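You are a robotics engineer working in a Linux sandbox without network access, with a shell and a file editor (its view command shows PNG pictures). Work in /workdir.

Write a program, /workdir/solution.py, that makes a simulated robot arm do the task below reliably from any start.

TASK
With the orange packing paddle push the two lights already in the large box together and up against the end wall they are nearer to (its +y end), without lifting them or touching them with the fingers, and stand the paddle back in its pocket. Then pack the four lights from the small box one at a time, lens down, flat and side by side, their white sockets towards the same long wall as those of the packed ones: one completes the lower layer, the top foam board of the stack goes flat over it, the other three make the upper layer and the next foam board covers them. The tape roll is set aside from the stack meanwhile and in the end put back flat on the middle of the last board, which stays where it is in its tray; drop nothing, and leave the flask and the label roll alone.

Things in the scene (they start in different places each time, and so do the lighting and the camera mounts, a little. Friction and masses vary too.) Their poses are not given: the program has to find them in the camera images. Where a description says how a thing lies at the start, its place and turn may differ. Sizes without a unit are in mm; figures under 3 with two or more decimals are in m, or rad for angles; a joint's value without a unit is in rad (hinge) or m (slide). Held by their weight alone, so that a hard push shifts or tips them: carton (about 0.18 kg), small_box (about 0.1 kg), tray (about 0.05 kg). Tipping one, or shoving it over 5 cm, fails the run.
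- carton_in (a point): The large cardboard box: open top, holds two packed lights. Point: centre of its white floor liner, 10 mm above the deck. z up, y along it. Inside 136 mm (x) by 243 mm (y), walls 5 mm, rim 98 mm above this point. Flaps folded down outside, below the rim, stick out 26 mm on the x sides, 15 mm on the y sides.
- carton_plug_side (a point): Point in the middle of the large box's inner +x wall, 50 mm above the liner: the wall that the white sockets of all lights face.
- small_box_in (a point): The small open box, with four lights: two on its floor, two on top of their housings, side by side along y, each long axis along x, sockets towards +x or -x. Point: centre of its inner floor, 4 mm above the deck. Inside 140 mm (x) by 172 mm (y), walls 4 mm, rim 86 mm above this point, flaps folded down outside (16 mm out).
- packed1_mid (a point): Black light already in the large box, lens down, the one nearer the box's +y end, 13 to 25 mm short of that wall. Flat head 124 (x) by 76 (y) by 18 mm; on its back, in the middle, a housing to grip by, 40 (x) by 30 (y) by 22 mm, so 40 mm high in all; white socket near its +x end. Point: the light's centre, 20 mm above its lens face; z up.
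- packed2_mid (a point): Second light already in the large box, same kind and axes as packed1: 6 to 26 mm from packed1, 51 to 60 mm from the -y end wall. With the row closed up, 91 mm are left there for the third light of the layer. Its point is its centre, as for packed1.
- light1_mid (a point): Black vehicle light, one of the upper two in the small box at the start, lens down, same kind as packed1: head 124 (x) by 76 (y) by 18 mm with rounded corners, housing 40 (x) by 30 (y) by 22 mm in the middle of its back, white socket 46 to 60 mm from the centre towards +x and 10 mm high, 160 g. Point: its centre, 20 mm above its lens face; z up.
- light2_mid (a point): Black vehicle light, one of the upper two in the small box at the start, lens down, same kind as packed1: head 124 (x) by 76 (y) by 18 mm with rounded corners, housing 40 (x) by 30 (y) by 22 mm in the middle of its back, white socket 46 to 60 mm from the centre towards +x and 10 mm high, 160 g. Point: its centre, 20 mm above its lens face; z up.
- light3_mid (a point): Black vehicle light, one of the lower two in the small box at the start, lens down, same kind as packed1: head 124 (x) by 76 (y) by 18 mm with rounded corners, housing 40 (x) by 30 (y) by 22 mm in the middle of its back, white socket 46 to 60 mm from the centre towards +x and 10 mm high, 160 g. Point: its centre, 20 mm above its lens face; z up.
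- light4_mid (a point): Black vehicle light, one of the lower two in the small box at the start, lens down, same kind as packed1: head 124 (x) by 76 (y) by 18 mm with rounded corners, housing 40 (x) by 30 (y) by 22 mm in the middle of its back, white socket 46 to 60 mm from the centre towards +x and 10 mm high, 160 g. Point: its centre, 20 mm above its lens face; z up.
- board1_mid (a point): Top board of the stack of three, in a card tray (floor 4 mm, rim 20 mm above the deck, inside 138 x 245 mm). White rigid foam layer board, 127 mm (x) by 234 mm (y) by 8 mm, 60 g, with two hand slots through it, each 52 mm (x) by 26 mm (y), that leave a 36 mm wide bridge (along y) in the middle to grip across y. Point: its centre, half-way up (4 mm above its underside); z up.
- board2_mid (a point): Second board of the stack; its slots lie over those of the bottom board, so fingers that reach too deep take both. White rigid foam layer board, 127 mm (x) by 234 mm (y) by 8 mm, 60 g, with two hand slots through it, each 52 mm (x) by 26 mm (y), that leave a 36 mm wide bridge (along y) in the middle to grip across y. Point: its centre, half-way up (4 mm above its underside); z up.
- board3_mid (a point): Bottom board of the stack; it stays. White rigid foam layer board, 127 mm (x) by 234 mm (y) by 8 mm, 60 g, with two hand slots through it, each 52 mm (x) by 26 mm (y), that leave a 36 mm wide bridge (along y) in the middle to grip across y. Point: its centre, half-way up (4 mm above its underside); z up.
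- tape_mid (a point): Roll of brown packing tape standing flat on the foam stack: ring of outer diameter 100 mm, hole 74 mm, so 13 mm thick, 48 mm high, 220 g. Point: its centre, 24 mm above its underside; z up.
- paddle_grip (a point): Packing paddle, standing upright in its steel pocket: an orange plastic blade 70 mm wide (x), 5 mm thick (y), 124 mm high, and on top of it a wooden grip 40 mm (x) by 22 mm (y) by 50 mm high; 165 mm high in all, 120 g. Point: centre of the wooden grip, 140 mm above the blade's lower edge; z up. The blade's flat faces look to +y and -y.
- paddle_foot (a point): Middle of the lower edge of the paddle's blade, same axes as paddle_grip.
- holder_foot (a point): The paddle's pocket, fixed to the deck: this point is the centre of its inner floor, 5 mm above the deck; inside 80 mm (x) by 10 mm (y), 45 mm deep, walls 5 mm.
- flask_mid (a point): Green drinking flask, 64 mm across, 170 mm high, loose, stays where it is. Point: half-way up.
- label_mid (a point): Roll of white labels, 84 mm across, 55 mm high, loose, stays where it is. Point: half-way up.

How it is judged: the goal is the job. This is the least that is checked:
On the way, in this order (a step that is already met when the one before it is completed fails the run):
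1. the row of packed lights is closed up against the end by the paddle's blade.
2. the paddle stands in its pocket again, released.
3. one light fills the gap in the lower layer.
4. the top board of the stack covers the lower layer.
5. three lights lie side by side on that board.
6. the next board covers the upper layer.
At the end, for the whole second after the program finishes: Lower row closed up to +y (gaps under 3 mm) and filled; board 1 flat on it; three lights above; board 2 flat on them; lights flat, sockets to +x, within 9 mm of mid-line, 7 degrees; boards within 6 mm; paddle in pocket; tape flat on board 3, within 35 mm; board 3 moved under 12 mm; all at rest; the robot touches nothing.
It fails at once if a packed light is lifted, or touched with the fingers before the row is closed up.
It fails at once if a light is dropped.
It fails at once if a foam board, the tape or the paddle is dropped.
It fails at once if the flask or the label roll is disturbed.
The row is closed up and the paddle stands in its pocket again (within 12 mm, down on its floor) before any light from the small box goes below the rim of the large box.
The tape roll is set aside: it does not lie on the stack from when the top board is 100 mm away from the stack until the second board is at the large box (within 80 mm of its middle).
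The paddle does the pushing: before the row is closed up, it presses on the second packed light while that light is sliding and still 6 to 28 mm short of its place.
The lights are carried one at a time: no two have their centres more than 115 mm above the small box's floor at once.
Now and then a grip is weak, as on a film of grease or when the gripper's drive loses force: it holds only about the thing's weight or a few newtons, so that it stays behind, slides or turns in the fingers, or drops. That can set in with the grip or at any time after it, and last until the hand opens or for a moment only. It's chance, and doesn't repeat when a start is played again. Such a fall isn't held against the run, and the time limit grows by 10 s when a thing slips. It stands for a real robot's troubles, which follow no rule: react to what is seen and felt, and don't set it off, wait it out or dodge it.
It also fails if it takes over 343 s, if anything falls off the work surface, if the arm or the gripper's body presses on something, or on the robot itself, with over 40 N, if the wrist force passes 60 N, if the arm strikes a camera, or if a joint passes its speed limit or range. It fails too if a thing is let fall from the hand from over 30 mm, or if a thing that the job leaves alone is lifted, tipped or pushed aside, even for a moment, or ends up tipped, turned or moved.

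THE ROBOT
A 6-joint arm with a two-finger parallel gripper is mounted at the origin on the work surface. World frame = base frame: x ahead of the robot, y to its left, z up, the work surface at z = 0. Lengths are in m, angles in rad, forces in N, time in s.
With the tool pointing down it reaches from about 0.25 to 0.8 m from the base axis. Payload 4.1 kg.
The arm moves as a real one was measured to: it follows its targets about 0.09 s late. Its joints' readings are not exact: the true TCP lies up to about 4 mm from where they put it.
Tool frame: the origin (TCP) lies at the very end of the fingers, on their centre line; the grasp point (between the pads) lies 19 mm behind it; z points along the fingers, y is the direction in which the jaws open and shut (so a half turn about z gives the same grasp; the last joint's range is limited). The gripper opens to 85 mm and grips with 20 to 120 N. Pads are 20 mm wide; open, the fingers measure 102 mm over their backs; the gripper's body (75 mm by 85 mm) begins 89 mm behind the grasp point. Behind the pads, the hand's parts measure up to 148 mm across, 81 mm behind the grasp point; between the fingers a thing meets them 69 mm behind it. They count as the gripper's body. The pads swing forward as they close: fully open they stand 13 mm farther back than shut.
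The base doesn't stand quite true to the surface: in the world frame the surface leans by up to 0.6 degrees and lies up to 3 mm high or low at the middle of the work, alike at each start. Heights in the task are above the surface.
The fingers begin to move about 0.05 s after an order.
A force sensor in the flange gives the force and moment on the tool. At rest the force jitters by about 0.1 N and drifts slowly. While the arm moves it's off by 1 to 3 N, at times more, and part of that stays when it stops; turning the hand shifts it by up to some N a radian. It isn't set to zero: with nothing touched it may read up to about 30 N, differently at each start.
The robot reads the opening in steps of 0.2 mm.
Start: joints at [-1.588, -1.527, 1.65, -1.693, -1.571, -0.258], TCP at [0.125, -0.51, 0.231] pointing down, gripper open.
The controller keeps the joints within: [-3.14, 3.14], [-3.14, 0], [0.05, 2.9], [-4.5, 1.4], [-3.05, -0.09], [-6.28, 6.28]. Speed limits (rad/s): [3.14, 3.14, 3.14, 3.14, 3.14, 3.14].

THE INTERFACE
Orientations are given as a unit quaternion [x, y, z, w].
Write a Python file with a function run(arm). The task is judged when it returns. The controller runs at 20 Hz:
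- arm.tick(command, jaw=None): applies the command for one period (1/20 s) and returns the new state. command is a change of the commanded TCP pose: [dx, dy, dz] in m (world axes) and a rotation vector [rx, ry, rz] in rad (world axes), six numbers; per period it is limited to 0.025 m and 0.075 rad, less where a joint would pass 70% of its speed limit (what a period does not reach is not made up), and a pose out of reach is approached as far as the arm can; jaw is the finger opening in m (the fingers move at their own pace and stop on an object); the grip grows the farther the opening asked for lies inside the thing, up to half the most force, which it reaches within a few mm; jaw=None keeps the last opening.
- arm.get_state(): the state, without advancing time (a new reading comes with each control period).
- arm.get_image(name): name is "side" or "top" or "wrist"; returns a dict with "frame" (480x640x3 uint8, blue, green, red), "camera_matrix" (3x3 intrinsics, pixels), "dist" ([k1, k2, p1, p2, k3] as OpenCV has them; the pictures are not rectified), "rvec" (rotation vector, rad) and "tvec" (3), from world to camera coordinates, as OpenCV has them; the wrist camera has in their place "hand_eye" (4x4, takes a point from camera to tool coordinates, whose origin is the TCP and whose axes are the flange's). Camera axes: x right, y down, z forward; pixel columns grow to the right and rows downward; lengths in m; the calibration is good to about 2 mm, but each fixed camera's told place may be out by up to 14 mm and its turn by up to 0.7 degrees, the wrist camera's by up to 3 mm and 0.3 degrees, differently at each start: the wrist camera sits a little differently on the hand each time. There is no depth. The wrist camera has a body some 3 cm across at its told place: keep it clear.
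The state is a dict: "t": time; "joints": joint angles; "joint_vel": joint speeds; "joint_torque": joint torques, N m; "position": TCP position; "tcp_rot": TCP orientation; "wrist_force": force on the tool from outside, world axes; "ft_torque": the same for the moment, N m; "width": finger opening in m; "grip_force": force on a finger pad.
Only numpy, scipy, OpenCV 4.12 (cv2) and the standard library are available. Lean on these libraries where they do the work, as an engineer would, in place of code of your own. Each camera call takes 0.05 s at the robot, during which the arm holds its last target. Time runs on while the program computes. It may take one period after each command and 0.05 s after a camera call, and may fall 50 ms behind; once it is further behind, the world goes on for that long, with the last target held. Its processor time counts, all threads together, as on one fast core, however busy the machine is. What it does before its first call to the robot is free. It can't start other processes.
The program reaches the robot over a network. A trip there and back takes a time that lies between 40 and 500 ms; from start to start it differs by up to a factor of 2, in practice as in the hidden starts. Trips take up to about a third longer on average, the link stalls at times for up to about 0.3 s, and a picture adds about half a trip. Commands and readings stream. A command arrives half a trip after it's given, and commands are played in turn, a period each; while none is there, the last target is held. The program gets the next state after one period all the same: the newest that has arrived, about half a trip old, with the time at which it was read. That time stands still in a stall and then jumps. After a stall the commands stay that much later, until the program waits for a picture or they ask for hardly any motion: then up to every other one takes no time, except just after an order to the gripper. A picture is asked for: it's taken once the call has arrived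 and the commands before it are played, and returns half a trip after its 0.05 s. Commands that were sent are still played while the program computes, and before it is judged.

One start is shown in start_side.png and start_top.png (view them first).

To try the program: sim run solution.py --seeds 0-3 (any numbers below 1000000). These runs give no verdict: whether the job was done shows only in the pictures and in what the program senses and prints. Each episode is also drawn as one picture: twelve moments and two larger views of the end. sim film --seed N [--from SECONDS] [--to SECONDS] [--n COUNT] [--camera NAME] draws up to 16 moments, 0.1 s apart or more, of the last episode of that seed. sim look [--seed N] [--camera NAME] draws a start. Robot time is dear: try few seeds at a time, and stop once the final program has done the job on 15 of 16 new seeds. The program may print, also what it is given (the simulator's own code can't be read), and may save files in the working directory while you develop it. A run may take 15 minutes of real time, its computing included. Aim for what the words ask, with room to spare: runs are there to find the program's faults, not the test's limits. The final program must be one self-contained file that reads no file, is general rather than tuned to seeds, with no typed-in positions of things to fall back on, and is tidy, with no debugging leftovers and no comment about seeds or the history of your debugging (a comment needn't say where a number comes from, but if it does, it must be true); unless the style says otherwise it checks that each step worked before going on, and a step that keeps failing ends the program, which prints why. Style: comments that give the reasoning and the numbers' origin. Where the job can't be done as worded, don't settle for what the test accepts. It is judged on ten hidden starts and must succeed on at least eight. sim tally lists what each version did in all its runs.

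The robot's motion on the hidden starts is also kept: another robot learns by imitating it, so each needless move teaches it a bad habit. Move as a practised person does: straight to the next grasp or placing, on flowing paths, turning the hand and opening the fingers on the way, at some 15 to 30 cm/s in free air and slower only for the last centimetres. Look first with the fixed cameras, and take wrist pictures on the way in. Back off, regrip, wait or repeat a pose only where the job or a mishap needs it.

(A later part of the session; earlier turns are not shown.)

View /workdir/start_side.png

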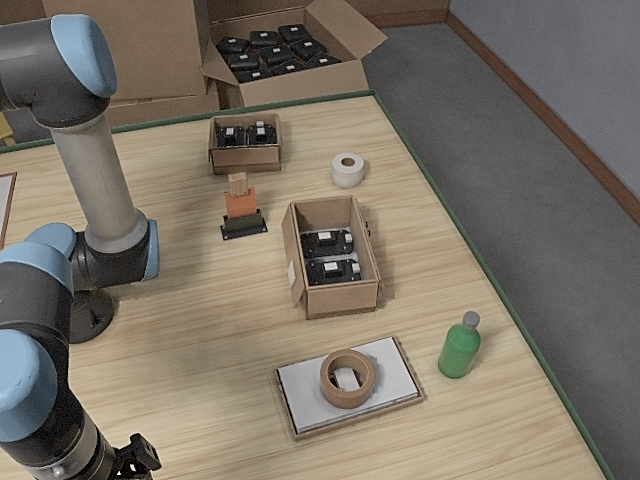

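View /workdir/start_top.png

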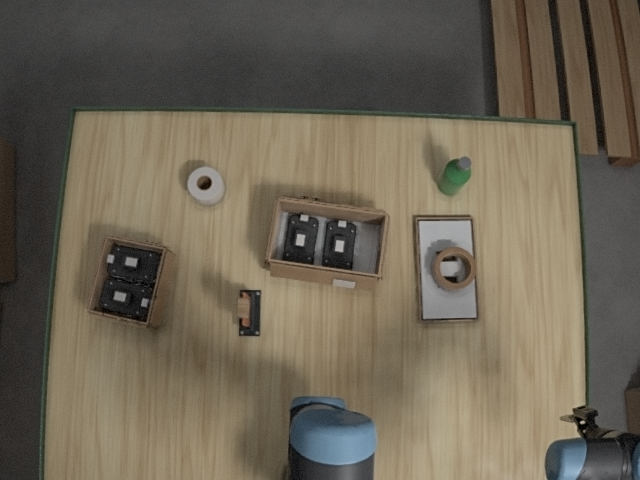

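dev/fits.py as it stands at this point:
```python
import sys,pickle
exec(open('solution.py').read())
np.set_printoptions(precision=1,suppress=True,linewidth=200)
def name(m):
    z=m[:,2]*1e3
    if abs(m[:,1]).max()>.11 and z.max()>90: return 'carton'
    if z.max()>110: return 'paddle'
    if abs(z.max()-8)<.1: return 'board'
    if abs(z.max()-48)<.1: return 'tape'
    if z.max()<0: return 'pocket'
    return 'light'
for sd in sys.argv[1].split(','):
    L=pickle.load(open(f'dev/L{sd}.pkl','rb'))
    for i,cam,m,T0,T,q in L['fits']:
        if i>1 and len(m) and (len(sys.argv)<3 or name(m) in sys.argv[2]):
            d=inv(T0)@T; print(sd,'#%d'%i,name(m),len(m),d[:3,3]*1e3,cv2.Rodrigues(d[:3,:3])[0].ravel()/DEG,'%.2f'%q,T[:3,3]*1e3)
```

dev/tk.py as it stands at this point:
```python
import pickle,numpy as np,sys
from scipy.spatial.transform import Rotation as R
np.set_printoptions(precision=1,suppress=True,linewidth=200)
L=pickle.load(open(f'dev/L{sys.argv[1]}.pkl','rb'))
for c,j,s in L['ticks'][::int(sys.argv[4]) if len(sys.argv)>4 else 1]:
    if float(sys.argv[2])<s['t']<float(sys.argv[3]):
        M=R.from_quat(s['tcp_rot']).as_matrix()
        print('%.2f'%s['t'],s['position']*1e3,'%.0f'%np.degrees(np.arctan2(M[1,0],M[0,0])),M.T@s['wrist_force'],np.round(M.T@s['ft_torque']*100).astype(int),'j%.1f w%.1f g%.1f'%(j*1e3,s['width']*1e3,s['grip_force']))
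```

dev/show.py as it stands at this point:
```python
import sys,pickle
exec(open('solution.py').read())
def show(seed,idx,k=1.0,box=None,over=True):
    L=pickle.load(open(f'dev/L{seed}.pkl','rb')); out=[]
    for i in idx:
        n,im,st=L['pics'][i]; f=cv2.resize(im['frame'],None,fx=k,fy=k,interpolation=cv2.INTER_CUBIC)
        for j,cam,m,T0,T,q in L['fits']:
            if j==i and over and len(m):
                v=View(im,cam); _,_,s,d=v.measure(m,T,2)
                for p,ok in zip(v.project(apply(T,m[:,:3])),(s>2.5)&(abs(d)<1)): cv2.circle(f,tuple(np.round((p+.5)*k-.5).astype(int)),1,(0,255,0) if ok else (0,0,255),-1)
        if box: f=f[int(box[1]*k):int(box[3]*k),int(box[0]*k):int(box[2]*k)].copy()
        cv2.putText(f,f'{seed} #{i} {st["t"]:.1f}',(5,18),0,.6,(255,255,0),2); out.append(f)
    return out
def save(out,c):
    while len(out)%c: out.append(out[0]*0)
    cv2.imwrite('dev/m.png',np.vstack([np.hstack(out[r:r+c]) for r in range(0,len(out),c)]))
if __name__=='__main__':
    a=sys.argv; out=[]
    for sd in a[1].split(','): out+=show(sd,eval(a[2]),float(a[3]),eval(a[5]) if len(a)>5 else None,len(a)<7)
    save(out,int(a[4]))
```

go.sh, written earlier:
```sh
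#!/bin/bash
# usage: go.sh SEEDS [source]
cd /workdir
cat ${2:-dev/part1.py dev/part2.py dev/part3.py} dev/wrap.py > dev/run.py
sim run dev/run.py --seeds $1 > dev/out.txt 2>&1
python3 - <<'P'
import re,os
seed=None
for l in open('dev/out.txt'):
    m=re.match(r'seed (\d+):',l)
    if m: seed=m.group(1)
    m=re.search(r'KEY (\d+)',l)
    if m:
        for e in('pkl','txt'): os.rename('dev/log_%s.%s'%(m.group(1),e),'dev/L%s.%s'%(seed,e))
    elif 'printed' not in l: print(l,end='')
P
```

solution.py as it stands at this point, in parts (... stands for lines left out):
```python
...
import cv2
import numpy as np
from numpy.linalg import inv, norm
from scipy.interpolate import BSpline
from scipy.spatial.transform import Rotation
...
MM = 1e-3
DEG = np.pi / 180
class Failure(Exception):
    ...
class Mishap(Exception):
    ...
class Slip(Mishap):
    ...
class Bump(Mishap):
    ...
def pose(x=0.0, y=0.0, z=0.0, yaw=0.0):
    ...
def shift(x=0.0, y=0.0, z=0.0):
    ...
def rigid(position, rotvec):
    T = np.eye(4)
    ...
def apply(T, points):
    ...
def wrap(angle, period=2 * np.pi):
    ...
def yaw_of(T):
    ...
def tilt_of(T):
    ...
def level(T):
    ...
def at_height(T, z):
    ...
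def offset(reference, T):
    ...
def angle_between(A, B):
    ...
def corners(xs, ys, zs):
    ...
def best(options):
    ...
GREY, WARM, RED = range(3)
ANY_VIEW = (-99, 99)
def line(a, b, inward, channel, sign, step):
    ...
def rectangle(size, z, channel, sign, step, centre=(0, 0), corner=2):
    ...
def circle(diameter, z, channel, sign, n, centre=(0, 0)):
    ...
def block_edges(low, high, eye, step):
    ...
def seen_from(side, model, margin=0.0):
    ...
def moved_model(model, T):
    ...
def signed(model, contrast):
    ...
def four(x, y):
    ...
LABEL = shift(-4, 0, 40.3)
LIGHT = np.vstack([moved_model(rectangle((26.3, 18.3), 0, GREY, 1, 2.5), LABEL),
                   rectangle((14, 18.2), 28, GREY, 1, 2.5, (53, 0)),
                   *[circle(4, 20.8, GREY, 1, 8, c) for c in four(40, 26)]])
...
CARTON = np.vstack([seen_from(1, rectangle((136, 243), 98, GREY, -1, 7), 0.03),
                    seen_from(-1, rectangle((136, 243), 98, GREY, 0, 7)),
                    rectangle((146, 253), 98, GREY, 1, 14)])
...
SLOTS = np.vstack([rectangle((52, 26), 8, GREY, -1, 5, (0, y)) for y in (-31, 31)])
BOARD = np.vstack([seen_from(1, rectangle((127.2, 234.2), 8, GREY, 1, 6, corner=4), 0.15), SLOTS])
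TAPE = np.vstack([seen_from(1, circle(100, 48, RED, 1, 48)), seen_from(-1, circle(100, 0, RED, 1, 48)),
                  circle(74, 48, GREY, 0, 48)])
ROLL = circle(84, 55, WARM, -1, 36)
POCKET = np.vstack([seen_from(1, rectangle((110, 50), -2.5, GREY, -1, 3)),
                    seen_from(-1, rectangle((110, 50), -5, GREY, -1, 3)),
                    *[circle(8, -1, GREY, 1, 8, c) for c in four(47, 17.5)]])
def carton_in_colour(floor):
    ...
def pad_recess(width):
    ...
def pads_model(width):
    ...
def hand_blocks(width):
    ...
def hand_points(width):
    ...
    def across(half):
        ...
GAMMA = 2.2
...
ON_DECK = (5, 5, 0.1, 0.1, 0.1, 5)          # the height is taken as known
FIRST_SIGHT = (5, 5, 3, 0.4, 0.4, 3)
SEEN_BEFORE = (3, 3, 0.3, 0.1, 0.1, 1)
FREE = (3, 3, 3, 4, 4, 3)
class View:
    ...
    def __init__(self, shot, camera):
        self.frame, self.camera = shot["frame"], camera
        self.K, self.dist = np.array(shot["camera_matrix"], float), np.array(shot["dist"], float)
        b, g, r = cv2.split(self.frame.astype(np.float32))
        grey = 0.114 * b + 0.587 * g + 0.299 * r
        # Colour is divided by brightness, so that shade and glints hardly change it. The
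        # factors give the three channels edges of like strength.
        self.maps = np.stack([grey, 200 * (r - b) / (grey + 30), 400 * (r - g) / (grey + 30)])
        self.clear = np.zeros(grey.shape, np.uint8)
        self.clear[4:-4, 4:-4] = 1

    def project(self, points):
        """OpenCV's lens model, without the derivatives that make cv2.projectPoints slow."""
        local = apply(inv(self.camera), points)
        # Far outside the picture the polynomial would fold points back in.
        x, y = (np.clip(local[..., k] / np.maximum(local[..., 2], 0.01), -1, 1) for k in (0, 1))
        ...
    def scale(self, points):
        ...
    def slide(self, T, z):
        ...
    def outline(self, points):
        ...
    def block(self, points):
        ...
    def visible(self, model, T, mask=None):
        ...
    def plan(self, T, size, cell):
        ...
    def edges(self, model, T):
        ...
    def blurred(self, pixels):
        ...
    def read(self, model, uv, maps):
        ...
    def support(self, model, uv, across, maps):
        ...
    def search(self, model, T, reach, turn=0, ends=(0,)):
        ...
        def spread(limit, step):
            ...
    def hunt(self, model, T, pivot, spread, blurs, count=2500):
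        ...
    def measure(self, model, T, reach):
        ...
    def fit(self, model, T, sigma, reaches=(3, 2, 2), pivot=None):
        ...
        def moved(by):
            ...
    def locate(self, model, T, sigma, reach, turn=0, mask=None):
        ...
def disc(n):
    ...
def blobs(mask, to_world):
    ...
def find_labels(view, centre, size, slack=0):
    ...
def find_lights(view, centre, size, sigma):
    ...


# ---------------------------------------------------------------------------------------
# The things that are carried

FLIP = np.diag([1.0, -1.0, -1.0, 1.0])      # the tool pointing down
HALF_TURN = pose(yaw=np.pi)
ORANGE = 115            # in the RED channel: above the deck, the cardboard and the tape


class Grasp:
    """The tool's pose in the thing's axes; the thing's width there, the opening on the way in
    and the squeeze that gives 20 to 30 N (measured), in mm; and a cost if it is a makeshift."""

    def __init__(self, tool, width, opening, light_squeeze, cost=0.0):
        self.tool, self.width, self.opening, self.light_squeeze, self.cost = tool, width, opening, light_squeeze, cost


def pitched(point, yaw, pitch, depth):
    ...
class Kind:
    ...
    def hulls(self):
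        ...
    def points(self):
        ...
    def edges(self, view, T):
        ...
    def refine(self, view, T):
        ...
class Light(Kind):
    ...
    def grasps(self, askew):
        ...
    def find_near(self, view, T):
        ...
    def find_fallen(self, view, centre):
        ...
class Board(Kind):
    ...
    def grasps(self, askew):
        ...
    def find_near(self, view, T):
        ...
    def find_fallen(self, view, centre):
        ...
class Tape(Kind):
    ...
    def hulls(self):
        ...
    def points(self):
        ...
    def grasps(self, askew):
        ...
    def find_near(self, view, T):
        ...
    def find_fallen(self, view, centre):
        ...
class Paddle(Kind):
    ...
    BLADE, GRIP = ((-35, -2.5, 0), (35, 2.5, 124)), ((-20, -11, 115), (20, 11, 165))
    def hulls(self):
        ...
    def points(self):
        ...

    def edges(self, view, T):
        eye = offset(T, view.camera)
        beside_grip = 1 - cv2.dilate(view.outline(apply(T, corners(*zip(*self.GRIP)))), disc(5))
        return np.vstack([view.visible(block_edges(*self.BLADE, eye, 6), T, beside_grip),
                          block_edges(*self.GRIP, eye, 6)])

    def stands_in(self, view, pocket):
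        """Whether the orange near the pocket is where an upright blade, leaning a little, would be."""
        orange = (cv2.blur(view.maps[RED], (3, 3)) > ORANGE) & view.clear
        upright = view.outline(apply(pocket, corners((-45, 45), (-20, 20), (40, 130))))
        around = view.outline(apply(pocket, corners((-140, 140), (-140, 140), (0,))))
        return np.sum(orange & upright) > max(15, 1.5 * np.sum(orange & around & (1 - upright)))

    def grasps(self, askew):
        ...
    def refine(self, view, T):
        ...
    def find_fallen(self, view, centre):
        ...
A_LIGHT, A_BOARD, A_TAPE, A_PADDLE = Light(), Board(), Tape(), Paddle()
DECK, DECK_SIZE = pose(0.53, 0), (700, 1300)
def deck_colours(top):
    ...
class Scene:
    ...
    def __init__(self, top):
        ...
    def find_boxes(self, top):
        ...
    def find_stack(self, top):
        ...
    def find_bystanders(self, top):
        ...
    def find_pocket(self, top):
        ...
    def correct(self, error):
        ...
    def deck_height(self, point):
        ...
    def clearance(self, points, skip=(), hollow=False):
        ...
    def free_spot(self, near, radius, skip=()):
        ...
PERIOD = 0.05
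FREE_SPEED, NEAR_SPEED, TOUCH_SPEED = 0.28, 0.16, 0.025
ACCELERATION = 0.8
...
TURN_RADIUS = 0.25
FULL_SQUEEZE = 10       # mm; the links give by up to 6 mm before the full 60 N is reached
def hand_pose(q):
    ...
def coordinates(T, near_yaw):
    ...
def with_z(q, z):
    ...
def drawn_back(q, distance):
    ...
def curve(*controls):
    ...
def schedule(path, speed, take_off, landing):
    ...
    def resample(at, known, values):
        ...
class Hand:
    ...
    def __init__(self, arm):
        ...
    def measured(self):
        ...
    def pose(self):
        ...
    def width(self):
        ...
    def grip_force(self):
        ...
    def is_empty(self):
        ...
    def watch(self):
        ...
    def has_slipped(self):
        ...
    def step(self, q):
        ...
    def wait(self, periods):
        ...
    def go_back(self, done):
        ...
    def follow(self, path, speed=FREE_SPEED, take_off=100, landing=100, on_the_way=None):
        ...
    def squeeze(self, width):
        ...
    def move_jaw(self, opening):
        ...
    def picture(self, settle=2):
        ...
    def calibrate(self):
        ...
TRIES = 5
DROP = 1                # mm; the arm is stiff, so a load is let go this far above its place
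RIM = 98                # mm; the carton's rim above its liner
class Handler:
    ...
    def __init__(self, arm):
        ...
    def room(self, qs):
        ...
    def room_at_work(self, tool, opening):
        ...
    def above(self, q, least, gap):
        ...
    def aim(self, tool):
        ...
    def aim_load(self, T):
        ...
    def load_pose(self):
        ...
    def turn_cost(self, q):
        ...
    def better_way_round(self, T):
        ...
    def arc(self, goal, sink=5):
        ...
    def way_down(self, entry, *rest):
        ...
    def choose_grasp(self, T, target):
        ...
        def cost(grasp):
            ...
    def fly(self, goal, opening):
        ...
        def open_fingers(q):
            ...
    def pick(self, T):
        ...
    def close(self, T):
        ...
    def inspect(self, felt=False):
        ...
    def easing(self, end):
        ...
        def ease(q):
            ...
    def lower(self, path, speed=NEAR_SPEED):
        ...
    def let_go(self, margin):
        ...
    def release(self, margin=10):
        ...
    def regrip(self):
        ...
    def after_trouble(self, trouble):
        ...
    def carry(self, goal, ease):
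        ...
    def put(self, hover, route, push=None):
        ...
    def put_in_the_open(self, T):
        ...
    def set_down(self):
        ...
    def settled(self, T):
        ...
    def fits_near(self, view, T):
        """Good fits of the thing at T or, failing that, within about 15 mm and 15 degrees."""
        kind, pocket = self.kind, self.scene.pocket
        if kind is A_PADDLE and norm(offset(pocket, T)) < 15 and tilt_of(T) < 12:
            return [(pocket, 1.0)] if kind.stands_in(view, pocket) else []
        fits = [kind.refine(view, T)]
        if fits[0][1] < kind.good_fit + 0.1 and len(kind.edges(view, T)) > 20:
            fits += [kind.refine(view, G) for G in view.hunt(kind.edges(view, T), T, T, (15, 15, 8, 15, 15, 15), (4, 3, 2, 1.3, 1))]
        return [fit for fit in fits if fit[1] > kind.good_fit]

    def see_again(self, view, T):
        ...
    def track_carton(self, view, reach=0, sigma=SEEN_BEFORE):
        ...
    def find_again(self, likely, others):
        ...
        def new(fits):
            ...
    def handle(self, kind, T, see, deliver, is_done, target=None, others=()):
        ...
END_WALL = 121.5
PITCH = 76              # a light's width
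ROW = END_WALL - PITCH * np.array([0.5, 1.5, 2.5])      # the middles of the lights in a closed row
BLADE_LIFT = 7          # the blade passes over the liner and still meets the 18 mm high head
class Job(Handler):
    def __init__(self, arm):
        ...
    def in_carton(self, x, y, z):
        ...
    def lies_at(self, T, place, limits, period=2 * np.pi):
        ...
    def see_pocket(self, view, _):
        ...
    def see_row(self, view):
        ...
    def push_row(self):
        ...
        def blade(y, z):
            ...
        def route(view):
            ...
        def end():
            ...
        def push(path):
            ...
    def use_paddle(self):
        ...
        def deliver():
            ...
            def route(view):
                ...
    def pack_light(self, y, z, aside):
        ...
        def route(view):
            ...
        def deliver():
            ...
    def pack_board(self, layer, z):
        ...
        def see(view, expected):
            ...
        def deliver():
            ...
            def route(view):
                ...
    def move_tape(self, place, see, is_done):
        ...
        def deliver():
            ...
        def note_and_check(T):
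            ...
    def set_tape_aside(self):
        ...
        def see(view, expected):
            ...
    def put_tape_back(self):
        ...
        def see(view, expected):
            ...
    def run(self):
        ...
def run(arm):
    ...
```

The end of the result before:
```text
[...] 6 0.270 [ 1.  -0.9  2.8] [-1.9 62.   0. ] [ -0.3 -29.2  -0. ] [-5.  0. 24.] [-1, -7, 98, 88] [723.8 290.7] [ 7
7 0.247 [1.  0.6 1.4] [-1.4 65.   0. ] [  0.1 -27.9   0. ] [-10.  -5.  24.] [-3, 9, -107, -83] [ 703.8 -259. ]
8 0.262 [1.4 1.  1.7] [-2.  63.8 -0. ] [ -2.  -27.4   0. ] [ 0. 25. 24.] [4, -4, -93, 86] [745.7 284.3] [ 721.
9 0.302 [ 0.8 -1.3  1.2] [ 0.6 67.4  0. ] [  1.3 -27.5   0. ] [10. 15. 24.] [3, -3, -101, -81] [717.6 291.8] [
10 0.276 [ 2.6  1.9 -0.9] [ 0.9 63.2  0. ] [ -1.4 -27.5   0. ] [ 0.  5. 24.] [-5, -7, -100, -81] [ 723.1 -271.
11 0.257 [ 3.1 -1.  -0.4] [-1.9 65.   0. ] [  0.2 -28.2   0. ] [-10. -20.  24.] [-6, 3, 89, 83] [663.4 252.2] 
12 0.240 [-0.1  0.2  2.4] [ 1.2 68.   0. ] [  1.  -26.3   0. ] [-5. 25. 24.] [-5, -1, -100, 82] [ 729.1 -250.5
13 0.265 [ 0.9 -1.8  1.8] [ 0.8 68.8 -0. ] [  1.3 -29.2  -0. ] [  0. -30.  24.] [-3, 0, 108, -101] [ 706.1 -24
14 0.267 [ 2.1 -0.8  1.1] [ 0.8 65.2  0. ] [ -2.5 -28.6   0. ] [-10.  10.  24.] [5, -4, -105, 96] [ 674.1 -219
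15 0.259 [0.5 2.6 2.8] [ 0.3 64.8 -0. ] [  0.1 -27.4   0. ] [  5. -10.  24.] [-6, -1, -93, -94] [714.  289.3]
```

```bash
cd /workdir; python3 - <<'E'
exec(open('/workdir/dev/ed.py').read())
rep('''ORANGE = 115             # in the RED channel: above the deck, the cardboard and the tape
''','')
rep('''        self.clear[4:-4, 4:-4] = 1
''','''        self.clear[4:-4, 4:-4] = 1

    def orange(self):
        """The level of red that the paddle's blade passes. Most of a picture is wood; cardboard
        and tape lie up to 55 above it, the blade 70 to 130."""
        return np.median(self.maps[RED, ::8, ::8]) + 68
''')
s=s.replace("> ORANGE","> view.orange()")
rep('''    def stands_in(self, view, pocket):''','''    def stands_in(self, view, pocket, carton):''')
rep('''(-140, 140), (0,))))
''','''(-140, 140), (0,))))
        around &= 1 - view.outline(apply(carton, corners((-99, 99), (-142, 142), (-10, 98))))     # red in deep shade
''')
rep("kind.stands_in(view, pocket)","kind.stands_in(view, pocket, self.scene.carton)")
save()
E
time dev/go.sh 0-3; cat dev/L[0-3].txt
```

```text
seed 0: ran (80.22 s, 0.63 s of it while the program computed)
  peaks (forces smoothed over 0.04 s; joint_speed as a share of its limit): {'wrist_N': 6.7, 'joint_speed': 0.52}
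seed 1: ran (81.21 s, 0.79 s of it while the program computed)
  peaks (forces smoothed over 0.04 s; joint_speed as a share of its limit): {'wrist_N': 5.29, 'joint_speed': 0.48}
seed 2: ran (87.73 s, 0.57 s of it while the program computed)
  peaks (forces smoothed over 0.04 s; joint_speed as a share of its limit): {'wrist_N': 4.67, 'joint_speed': 0.49}
seed 3: ran (82.83 s, 0.78 s of it while the program computed)
  peaks (forces smoothed over 0.04 s; joint_speed as a share of its limit): {'wrist_N': 4.73, 'joint_speed': 0.38}
seed 0 drawn, picture: /workdir/pics/film_36_0.png
seed 1 drawn, picture: /workdir/pics/film_36_1.png
seed 2 drawn, picture: /workdir/pics/film_36_2.png
seed 3 drawn, picture: /workdir/pics/film_36_3.png
4 run
   9.7 #4 gaps in the row: -0.1 and 0.1 mm
  13.7 #6 the paddle stands in its pocket
  21.6 #9 light: [-0.6 -0.3  0.3] mm and 0.0 degrees from its place, tilt 0.0
  29.0 #11 the tape is set aside
  37.3 #14 board: [0.  0.4 0.7] mm and 0.1 degrees from its place, tilt 0.0
  45.5 #17 light: [-0.7 -0.3  0.2] mm and 0.3 degrees from its place, tilt 0.0
  53.8 #20 light: [-0.5  0.   0.1] mm and -0.0 degrees from its place, tilt 0.0
  58.2 #22 the light has moved 3 mm and turned 1 degrees in the fingers
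  58.2 #22 the light slipped on lifting: setting it back to grip it again
  63.5 #24 light: [-0.9 -0.6 -0.5] mm and 0.2 degrees from its place, tilt 0.0
  71.9 #27 board: [-0.3  0.5  0.8] mm and -0.0 degrees from its place, tilt 0.0
  78.3 #29 the tape lies 2.5 mm from the middle of the last board
  78.9 #29 done
   9.4 #4 gaps in the row: -0.1 and 0.1 mm
  13.5 #6 the paddle stands in its pocket
  22.1 #9 light: [-0.7  0.   0.2] mm and -0.1 degrees from its place, tilt 0.0
  28.8 #11 the tape is set aside
  36.3 #14 board: [ 0.2 -0.3  0.5] mm and -0.0 degrees from its place, tilt 0.0
  45.7 #17 light: [-0.6 -0.5  0.2] mm and 0.0 degrees from its place, tilt 0.0
  54.9 #20 light: [-0.7 -0.9 -0.6] mm and 0.2 degrees from its place, tilt 0.0
  64.4 #23 light: [-0.7  0.6  0. ] mm and -0.1 degrees from its place, tilt 0.0
  72.7 #26 board: [0.3 0.8 1.1] mm and 0.0 degrees from its place, tilt 0.0
  79.2 #28 the tape lies 0.7 mm from the middle of the last board
  79.8 #28 done
  10.7 #4 gaps in the row: 0.2 and -0.2 mm
  15.0 #6 the paddle stands in its pocket
  24.6 #9 light: [-0.5 -0.1  0.6] mm and 0.0 degrees from its place, tilt 0.0
  30.5 #11 the tape has moved 2 mm and turned 1 degrees in the fingers
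  33.9 #13 the tape is set aside
  42.9 #16 board: [0.2 1.  0.7] mm and 0.1 degrees from its place, tilt 0.0
  51.4 #19 light: [-0.7 -0.3 -0.1] mm and 0.2 degrees from its place, tilt 0.0
  60.1 #22 light: [-0.2 -0.   0.5] mm and 0.1 degrees from its place, tilt 0.0
  68.8 #25 light: [-0.5 -0.5 -0.6] mm and 0.4 degrees from its place, tilt 0.0
  79.2 #28 board: [0.2 1.  0.9] mm and 0.0 degrees from its place, tilt 0.0
  85.7 #30 the tape lies 0.8 mm from the middle of the last board
  86.3 #30 done
   9.9 #4 the paddle has moved 45 mm and turned 9 degrees in the fingers
   9.9 #4 gaps in the row: 0.0 and 0.0 mm
  12.6 #5 the paddle has moved 19 mm and turned 2 degrees in the fingers
  14.1 #6 the paddle stands in its pocket
  23.6 #9 light: [-0.7 -0.4  0.9] mm and -0.2 degrees from its place, tilt 0.0
  30.1 #11 the tape is set aside
  37.8 #14 board: [0.9 1.  0.9] mm and 0.2 degrees from its place, tilt 0.0
  47.2 #17 light: [-0.3 -0.3 -0. ] mm and 0.4 degrees from its place, tilt 0.0
  56.8 #20 light: [-0.6 -1.  -0.6] mm and 0.5 degrees from its place, tilt 0.0
  66.0 #23 light: [-0.2  0.3  0.8] mm and -0.0 degrees from its place, tilt 0.0
  74.3 #26 board: [0.7 1.  0.9] mm and 0.2 degrees from its place, tilt 0.0
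  80.9 #28 the tape lies 1.5 mm from the middle of the last board
  81.5 #28 done
Traceback (most recent call last):
  File "<stdin>", line 2, in <module>
  File "<string>", line 4, in rep
AssertionError: (0, 'ORANGE = 115             # in the RED channel: above the deck, the cardboard and the tape\n')

real	3m2.826s
user	0m0.053s
sys	0m0.025s
```

```bash
cd /workdir; python3 - <<'E'
exec(open('/workdir/dev/ed.py').read())
between("ORANGE = 115","\n\nclass Grasp","")
rep('''        self.clear[4:-4, 4:-4] = 1
''','''        self.clear[4:-4, 4:-4] = 1

    def orange(self):
        """The level of red that the paddle's blade passes. Most of a picture is wood; cardboard
        and tape lie up to 55 above it, the blade 70 to 130."""
        return np.median(self.maps[RED, ::8, ::8]) + 68
''')
s=s.replace("> ORANGE","> view.orange()")
rep('''    def stands_in(self, view, pocket):''','''    def stands_in(self, view, pocket, carton):''')
rep('''(-140, 140), (0,))))
''','''(-140, 140), (0,))))
        around &= 1 - view.outline(apply(carton, corners((-99, 99), (-142, 142), (-10, 98))))     # red in deep shade
''')
rep("kind.stands_in(view, pocket)","kind.stands_in(view, pocket, self.scene.carton)")
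save()
E
python3 dev/fits.py 3 paddle; python3 dev/fits.py 0,1,2 paddle;  python3 dev/tk.py 3 8 14 6; python3 dev/tk.py 2 29.3 31 1;python3 dev/tk.py 0 57.2 59 2; python3 dev/show.py 3 [3,4,5] 3 3 "(200,160,400,400)"
```

View /workdir/dev/m.png

```text
3 #3 paddle 114 [0.6 0.3 0.6] [ 0.1  0.2 -0.5] 0.62 [610.  -23.8 126.5]
3 #4 paddle 114 [ 0.2  0.3 -0.3] [ 0.   0.2 -0.3] 0.51 [607.4  35.2  15.4]
3 #4 paddle 90 [ 4.7  2.2 -0.2] [ 0.5 -1.8 -0. ] 0.61 [595.7  36.7 -27.5]
3 #4 paddle 90 [4.7 1.6 0.7] [ 0.4 -1.6  1.2] 0.54 [595.8  36.2 -23.8]
3 #4 paddle 90 [4.8 1.3 0.4] [ 0.3 -1.7  1.2] 0.52 [595.6  35.8 -22.8]
3 #4 paddle 93 [3.6 1.4 0.7] [ 0.4 -1.4  0.9] 0.27 [591.3  35.8 -24.1]
3 #4 paddle 91 [ 2.2  2.2 -0.1] [ 0.5 -0.6 -0.4] 0.53 [590.3  36.6 -33.9]
3 #5 paddle 90 [2.7 0.4 0. ] [ 0.3 -1.2 -0.9] 0.59 [435.1  55.2  67.8]
3 #5 paddle 90 [ 1.6  0.8 -2.8] [ 0.4 -1.  -0.7] 0.70 [442.6  55.1  51.4]
3 #5 paddle 91 [ 0.7  0.8 -3.6] [ 0.4 -0.8 -0.7] 0.70 [442.6  55.1  52.6]
3 #5 paddle 90 [ 0.7  0.8 -2.7] [ 0.4 -0.3 -0.7] 0.71 [442.7  55.1  51.6]
3 #5 paddle 91 [ 2.1  0.7 -3.2] [ 0.4 -1.5 -0.7] 0.67 [442.5  55.   54.7]
3 #5 paddle 90 [ 0.4  0.6 -2.4] [ 0.4 -0.6 -0.8] 0.69 [442.4  54.9  56.1]
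0 #3 paddle 114 [-0.2  0.  -0.6] [ 0.2  0.1 -0. ] 0.71 [622.9 -39.8 125.2]
0 #4 paddle 114 [-2.1  0.3  0.9] [ 0.1  1.  -0.2] 0.77 [627.7  22.8  16.4]
0 #5 paddle 114 [0.  0.5 0.1] [ 0.2  0.  -0.4] 0.65 [421.1 -19.3  67. ]
1 #3 paddle 114 [-0.8  0.  -0.4] [ 0.2  0.3 -0.1] 0.72 [562.4  10.1 125.4]
1 #4 paddle 114 [-2.3  0.4  0.2] [0.3 1.  0. ] 0.69 [555.6  73.5  16.1]
1 #5 paddle 114 [-0.1 -0.   0.4] [ 0.2  0.  -0.1] 0.62 [ 416.2 -159.5   69.3]
2 #3 paddle 114 [0.2 0.  0.1] [ 0.1 -0.1  0.3] 0.61 [ 559.5 -223.4  126. ]
2 #4 paddle 114 [-1.2  0.2 -0.5] [0.1 0.4 0.1] 0.67 [ 562.5 -163.1   14.8]
2 #5 paddle 114 [ 0.4 -0.1  0.5] [-0.  -0.2  0.2] 0.61 [427.3  55.5  68.9]
8.22 [609.  -26.1 168.1] 2 [5.4 0.  0.3] [0 9 0] j12.0 w20.6 g58.6
8.53 [608.7 -20.7 133.2] 2 [6.3 1.5 0.9] [-9  9  0] j12.0 w20.6 g58.6
8.83 [608.2   1.6 128.3] 2 [5.4 1.5 0.3] [-39  12  -2] j12.0 w20.6 g58.8
9.12 [607.7  18.  128.3] 2 [6.4 2.  0.9] [-38   9   0] j12.0 w20.6 g58.8
9.43 [607.4  29.8 128.3] 2 [5.5 1.5 0.4] [-40  10   1] j12.0 w20.6 g58.8
10.03 [607.3  35.  128.3] 2 [6.  3.  0.4] [-86   9  -2] j12.0 w20.6 g58.8
10.33 [604.4  33.6 138.8] 2 [5.9 1.1 2.3] [0 8 0] j12.0 w20.6 g58.9
10.63 [595.8  28.3 200.9] 2 [4.1 0.7 3.4] [  1 -25   1] j12.0 w20.6 g58.9
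10.93 [592.7  26.8 273. ] 2 [6.6 0.8 0.8] [ -1 -15  -1] j12.0 w20.6 g58.9
11.23 [562.5  31.7 297. ] 1 [ 4.9 -0.3 -0.1] [ 10 -40  -1] j12.0 w20.6 g58.9
11.53 [494.5  42.5 297.9] -1 [ 5.  -1.   1.3] [  2 -29  -2] j12.0 w20.6 g58.9
11.82 [439.1  51.5 290.8] -2 [ 5.9 -0.4  1.9] [  3 -29  -2] j12.0 w20.6 g58.9
12.13 [419.1  54.7 240.9] -3 [ 7.  -0.7  1.5] [  3 -31  -1] j21.3 w21.5 g24.7
12.79 [418.2  54.8 223. ] -3 [ 6.1 -0.3  0.5] [  3 -23  -1] j21.3 w21.5 g24.7
13.08 [416.7  55.  206.6] -3 [6.  0.2 1.3] [  3 -19  -1] j21.3 w21.5 g24.7
13.39 [414.9  55.2 188. ] -2 [5.9 0.1 1.4] [  3 -18  -1] j21.3 w21.5 g24.7
13.69 [414.1  55.4 179.8] -2 [ 5.8 -0.1  1.1] [  3 -17  -1] j42.0 w21.5 g24.7
29.35 [583.  408.5  47.1] 85 [-4.5 -2.6 22.3] [30  8  7] j14.0 w38.1 g0.0
29.40 [583.  408.5  47. ] 85 [-4.4 -2.5 22.4] [29  9  6] j14.0 w32.8 g0.0
29.45 [583.  408.5  47. ] 85 [-4.4 -2.4 22.3] [31  7  8] j12.0 w26.8 g0.0
29.50 [583.1 408.5  47. ] 85 [-4.4 -2.5 22.3] [30  8  8] j10.0 w20.8 g0.0
29.55 [583.1 408.5  47. ] 85 [-4.5 -2.4 22.3] [30  7  8] j4.0 w14.8 g0.0
29.59 [583.1 408.5  47.1] 85 [-4.5 -2.3 22.8] [24 12  9] j4.0 w14.1 g0.8
29.64 [583.  408.5  47.2] 85 [-5.  -2.5 23.6] [27  1  6] j4.0 w12.5 g15.3
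29.70 [583.  408.5  47.4] 85 [-4.3 -2.4 24.1] [25 11  8] j4.0 w10.9 g37.2
29.75 [583.  408.5  47.5] 85 [-4.5 -2.6 23.9] [26 14  9] j4.0 w9.5 g57.8
29.80 [583.  408.5  47.5] 85 [-4.5 -2.6 23.9] [26 13  8] j4.0 w9.5 g57.7
29.85 [583.  408.5  47.5] 85 [-4.2 -2.6 23.8] [27 13  8] j4.0 w9.5 g57.8
29.89 [583.1 408.4  47.6] 85 [-4.8 -2.8 22.9] [22  6  7] j4.0 w9.0 g55.2
29.95 [583.1 408.5  47.6] 85 [-4.6 -2.7 22.8] [23  6  6] j4.0 w9.0 g55.2
29.99 [583.1 408.5  47.6] 85 [-4.9 -2.3 23.8] [17 11  7] j4.0 w9.0 g55.1
30.05 [582.9 408.4  48. ] 85 [-4.8 -2.3 24.7] [23  8  7] j4.0 w9.0 g55.0
30.10 [582.9 408.4  49.1] 85 [-4.9 -2.5 25.4] [24  9  7] j4.0 w9.7 g44.3
30.15 [583.  408.4  50.5] 85 [-4.5 -2.7 24.5] [23  8  8] j4.0 w9.7 g43.6
30.53 [583.  408.4  52.5] 85 [-4.3 -2.6 25.1] [22  8  7] j4.0 w9.7 g42.1
30.58 [583.  408.4  52.5] 85 [-4.3 -2.2 24.7] [22  9  8] j4.0 w9.7 g42.1
30.63 [583.  408.4  52.5] 85 [-4.5 -3.  25.3] [22  8  6] j4.0 w9.7 g42.1
30.63 [583.  408.4  52.5] 85 [-4.5 -3.  25.3] [22  8  6] j4.0 w9.7 g42.1
30.63 [583.  408.4  52.5] 85 [-4.5 -3.  25.3] [22  8  6] j4.0 w9.7 g42.1
30.63 [583.  408.4  52.5] 85 [-4.5 -3.  25.3] [22  8  6] j4.0 w9.7 g42.1
30.63 [583.  408.4  52.5] 85 [-4.5 -3.  25.3] [22  8  6] j4.0 w9.7 g42.1
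30.63 [583.  408.4  52.5] 85 [-4.5 -3.  25.3] [22  8  6] j4.0 w9.7 g42.1
30.93 [583.  408.5  57.6] 85 [-4.7 -2.4 25.1] [24  8  7] j4.0 w9.7 g42.0
30.98 [582.9 408.4  57.6] 85 [-5.1 -2.6 25.9] [23  9  8] j4.0 w9.7 g42.0
57.23 [ 439.1 -227.1   26.5] 4 [  3.2 -12.3  26.5] [18  4 -1] j48.0 w54.1 g0.0
57.33 [ 439.1 -227.1   25.8] 4 [  2.7 -12.1  26.4] [17  2 -1] j40.0 w49.4 g0.0
57.42 [ 439.1 -227.1   25.8] 4 [  2.5 -12.3  26.3] [18  2 -1] j38.0 w40.2 g0.0
57.52 [ 439.1 -227.2   26.1] 4 [  3.2 -12.6  26.8] [22  6  0] j30.0 w38.6 g23.7
57.62 [ 439.2 -227.2   26.6] 4 [  2.4 -12.1  25.8] [19  1 -3] j30.0 w36.3 g60.3
57.73 [ 439.2 -227.2   26.6] 4 [  2.9 -11.8  27.7] [ 4 14  0] j30.0 w36.7 g54.8
57.83 [ 439.  -227.1   26.8] 4 [  2.4 -12.3  26.6] [16  2 -1] j30.0 w39.7 g4.3
57.92 [ 439.1 -227.1   28.3] 4 [  2.5 -13.   27. ] [28  3 -2] j30.0 w39.7 g4.1
58.26 [ 439.1 -227.1   29.1] 4 [  2.8 -13.1  26.9] [22  7 -1] j46.0 w39.7 g4.6
58.37 [ 439.1 -227.1   29.1] 4 [  2.7 -12.3  26.4] [17  2 -1] j46.0 w44.4 g0.0
58.47 [ 439.1 -227.1   29.1] 4 [  2.7 -12.3  27.3] [18  3 -2] j46.0 w46.0 g0.0
58.57 [ 439.2 -227.2   28.7] 4 [  2.8 -12.4  26.4] [17  3 -1] j46.0 w46.0 g0.0
58.67 [ 439.1 -227.1   27.2] 4 [  2.6 -12.5  26.7] [18  2  0] j46.0 w46.0 g0.0
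58.77 [ 439.1 -227.1   26. ] 4 [  2.7 -12.4  26.6] [17  2  0] j40.0 w46.0 g0.0
58.86 [ 439.1 -227.1   25.8] 4 [  2.5 -12.7  26.8] [18  3 -1] j36.0 w40.2 g0.0
58.96 [ 439.2 -227.2   26.4] 4 [  0.5 -14.4  20.7] [ 73 -54  -3] j30.0 w37.2 g44.9
```

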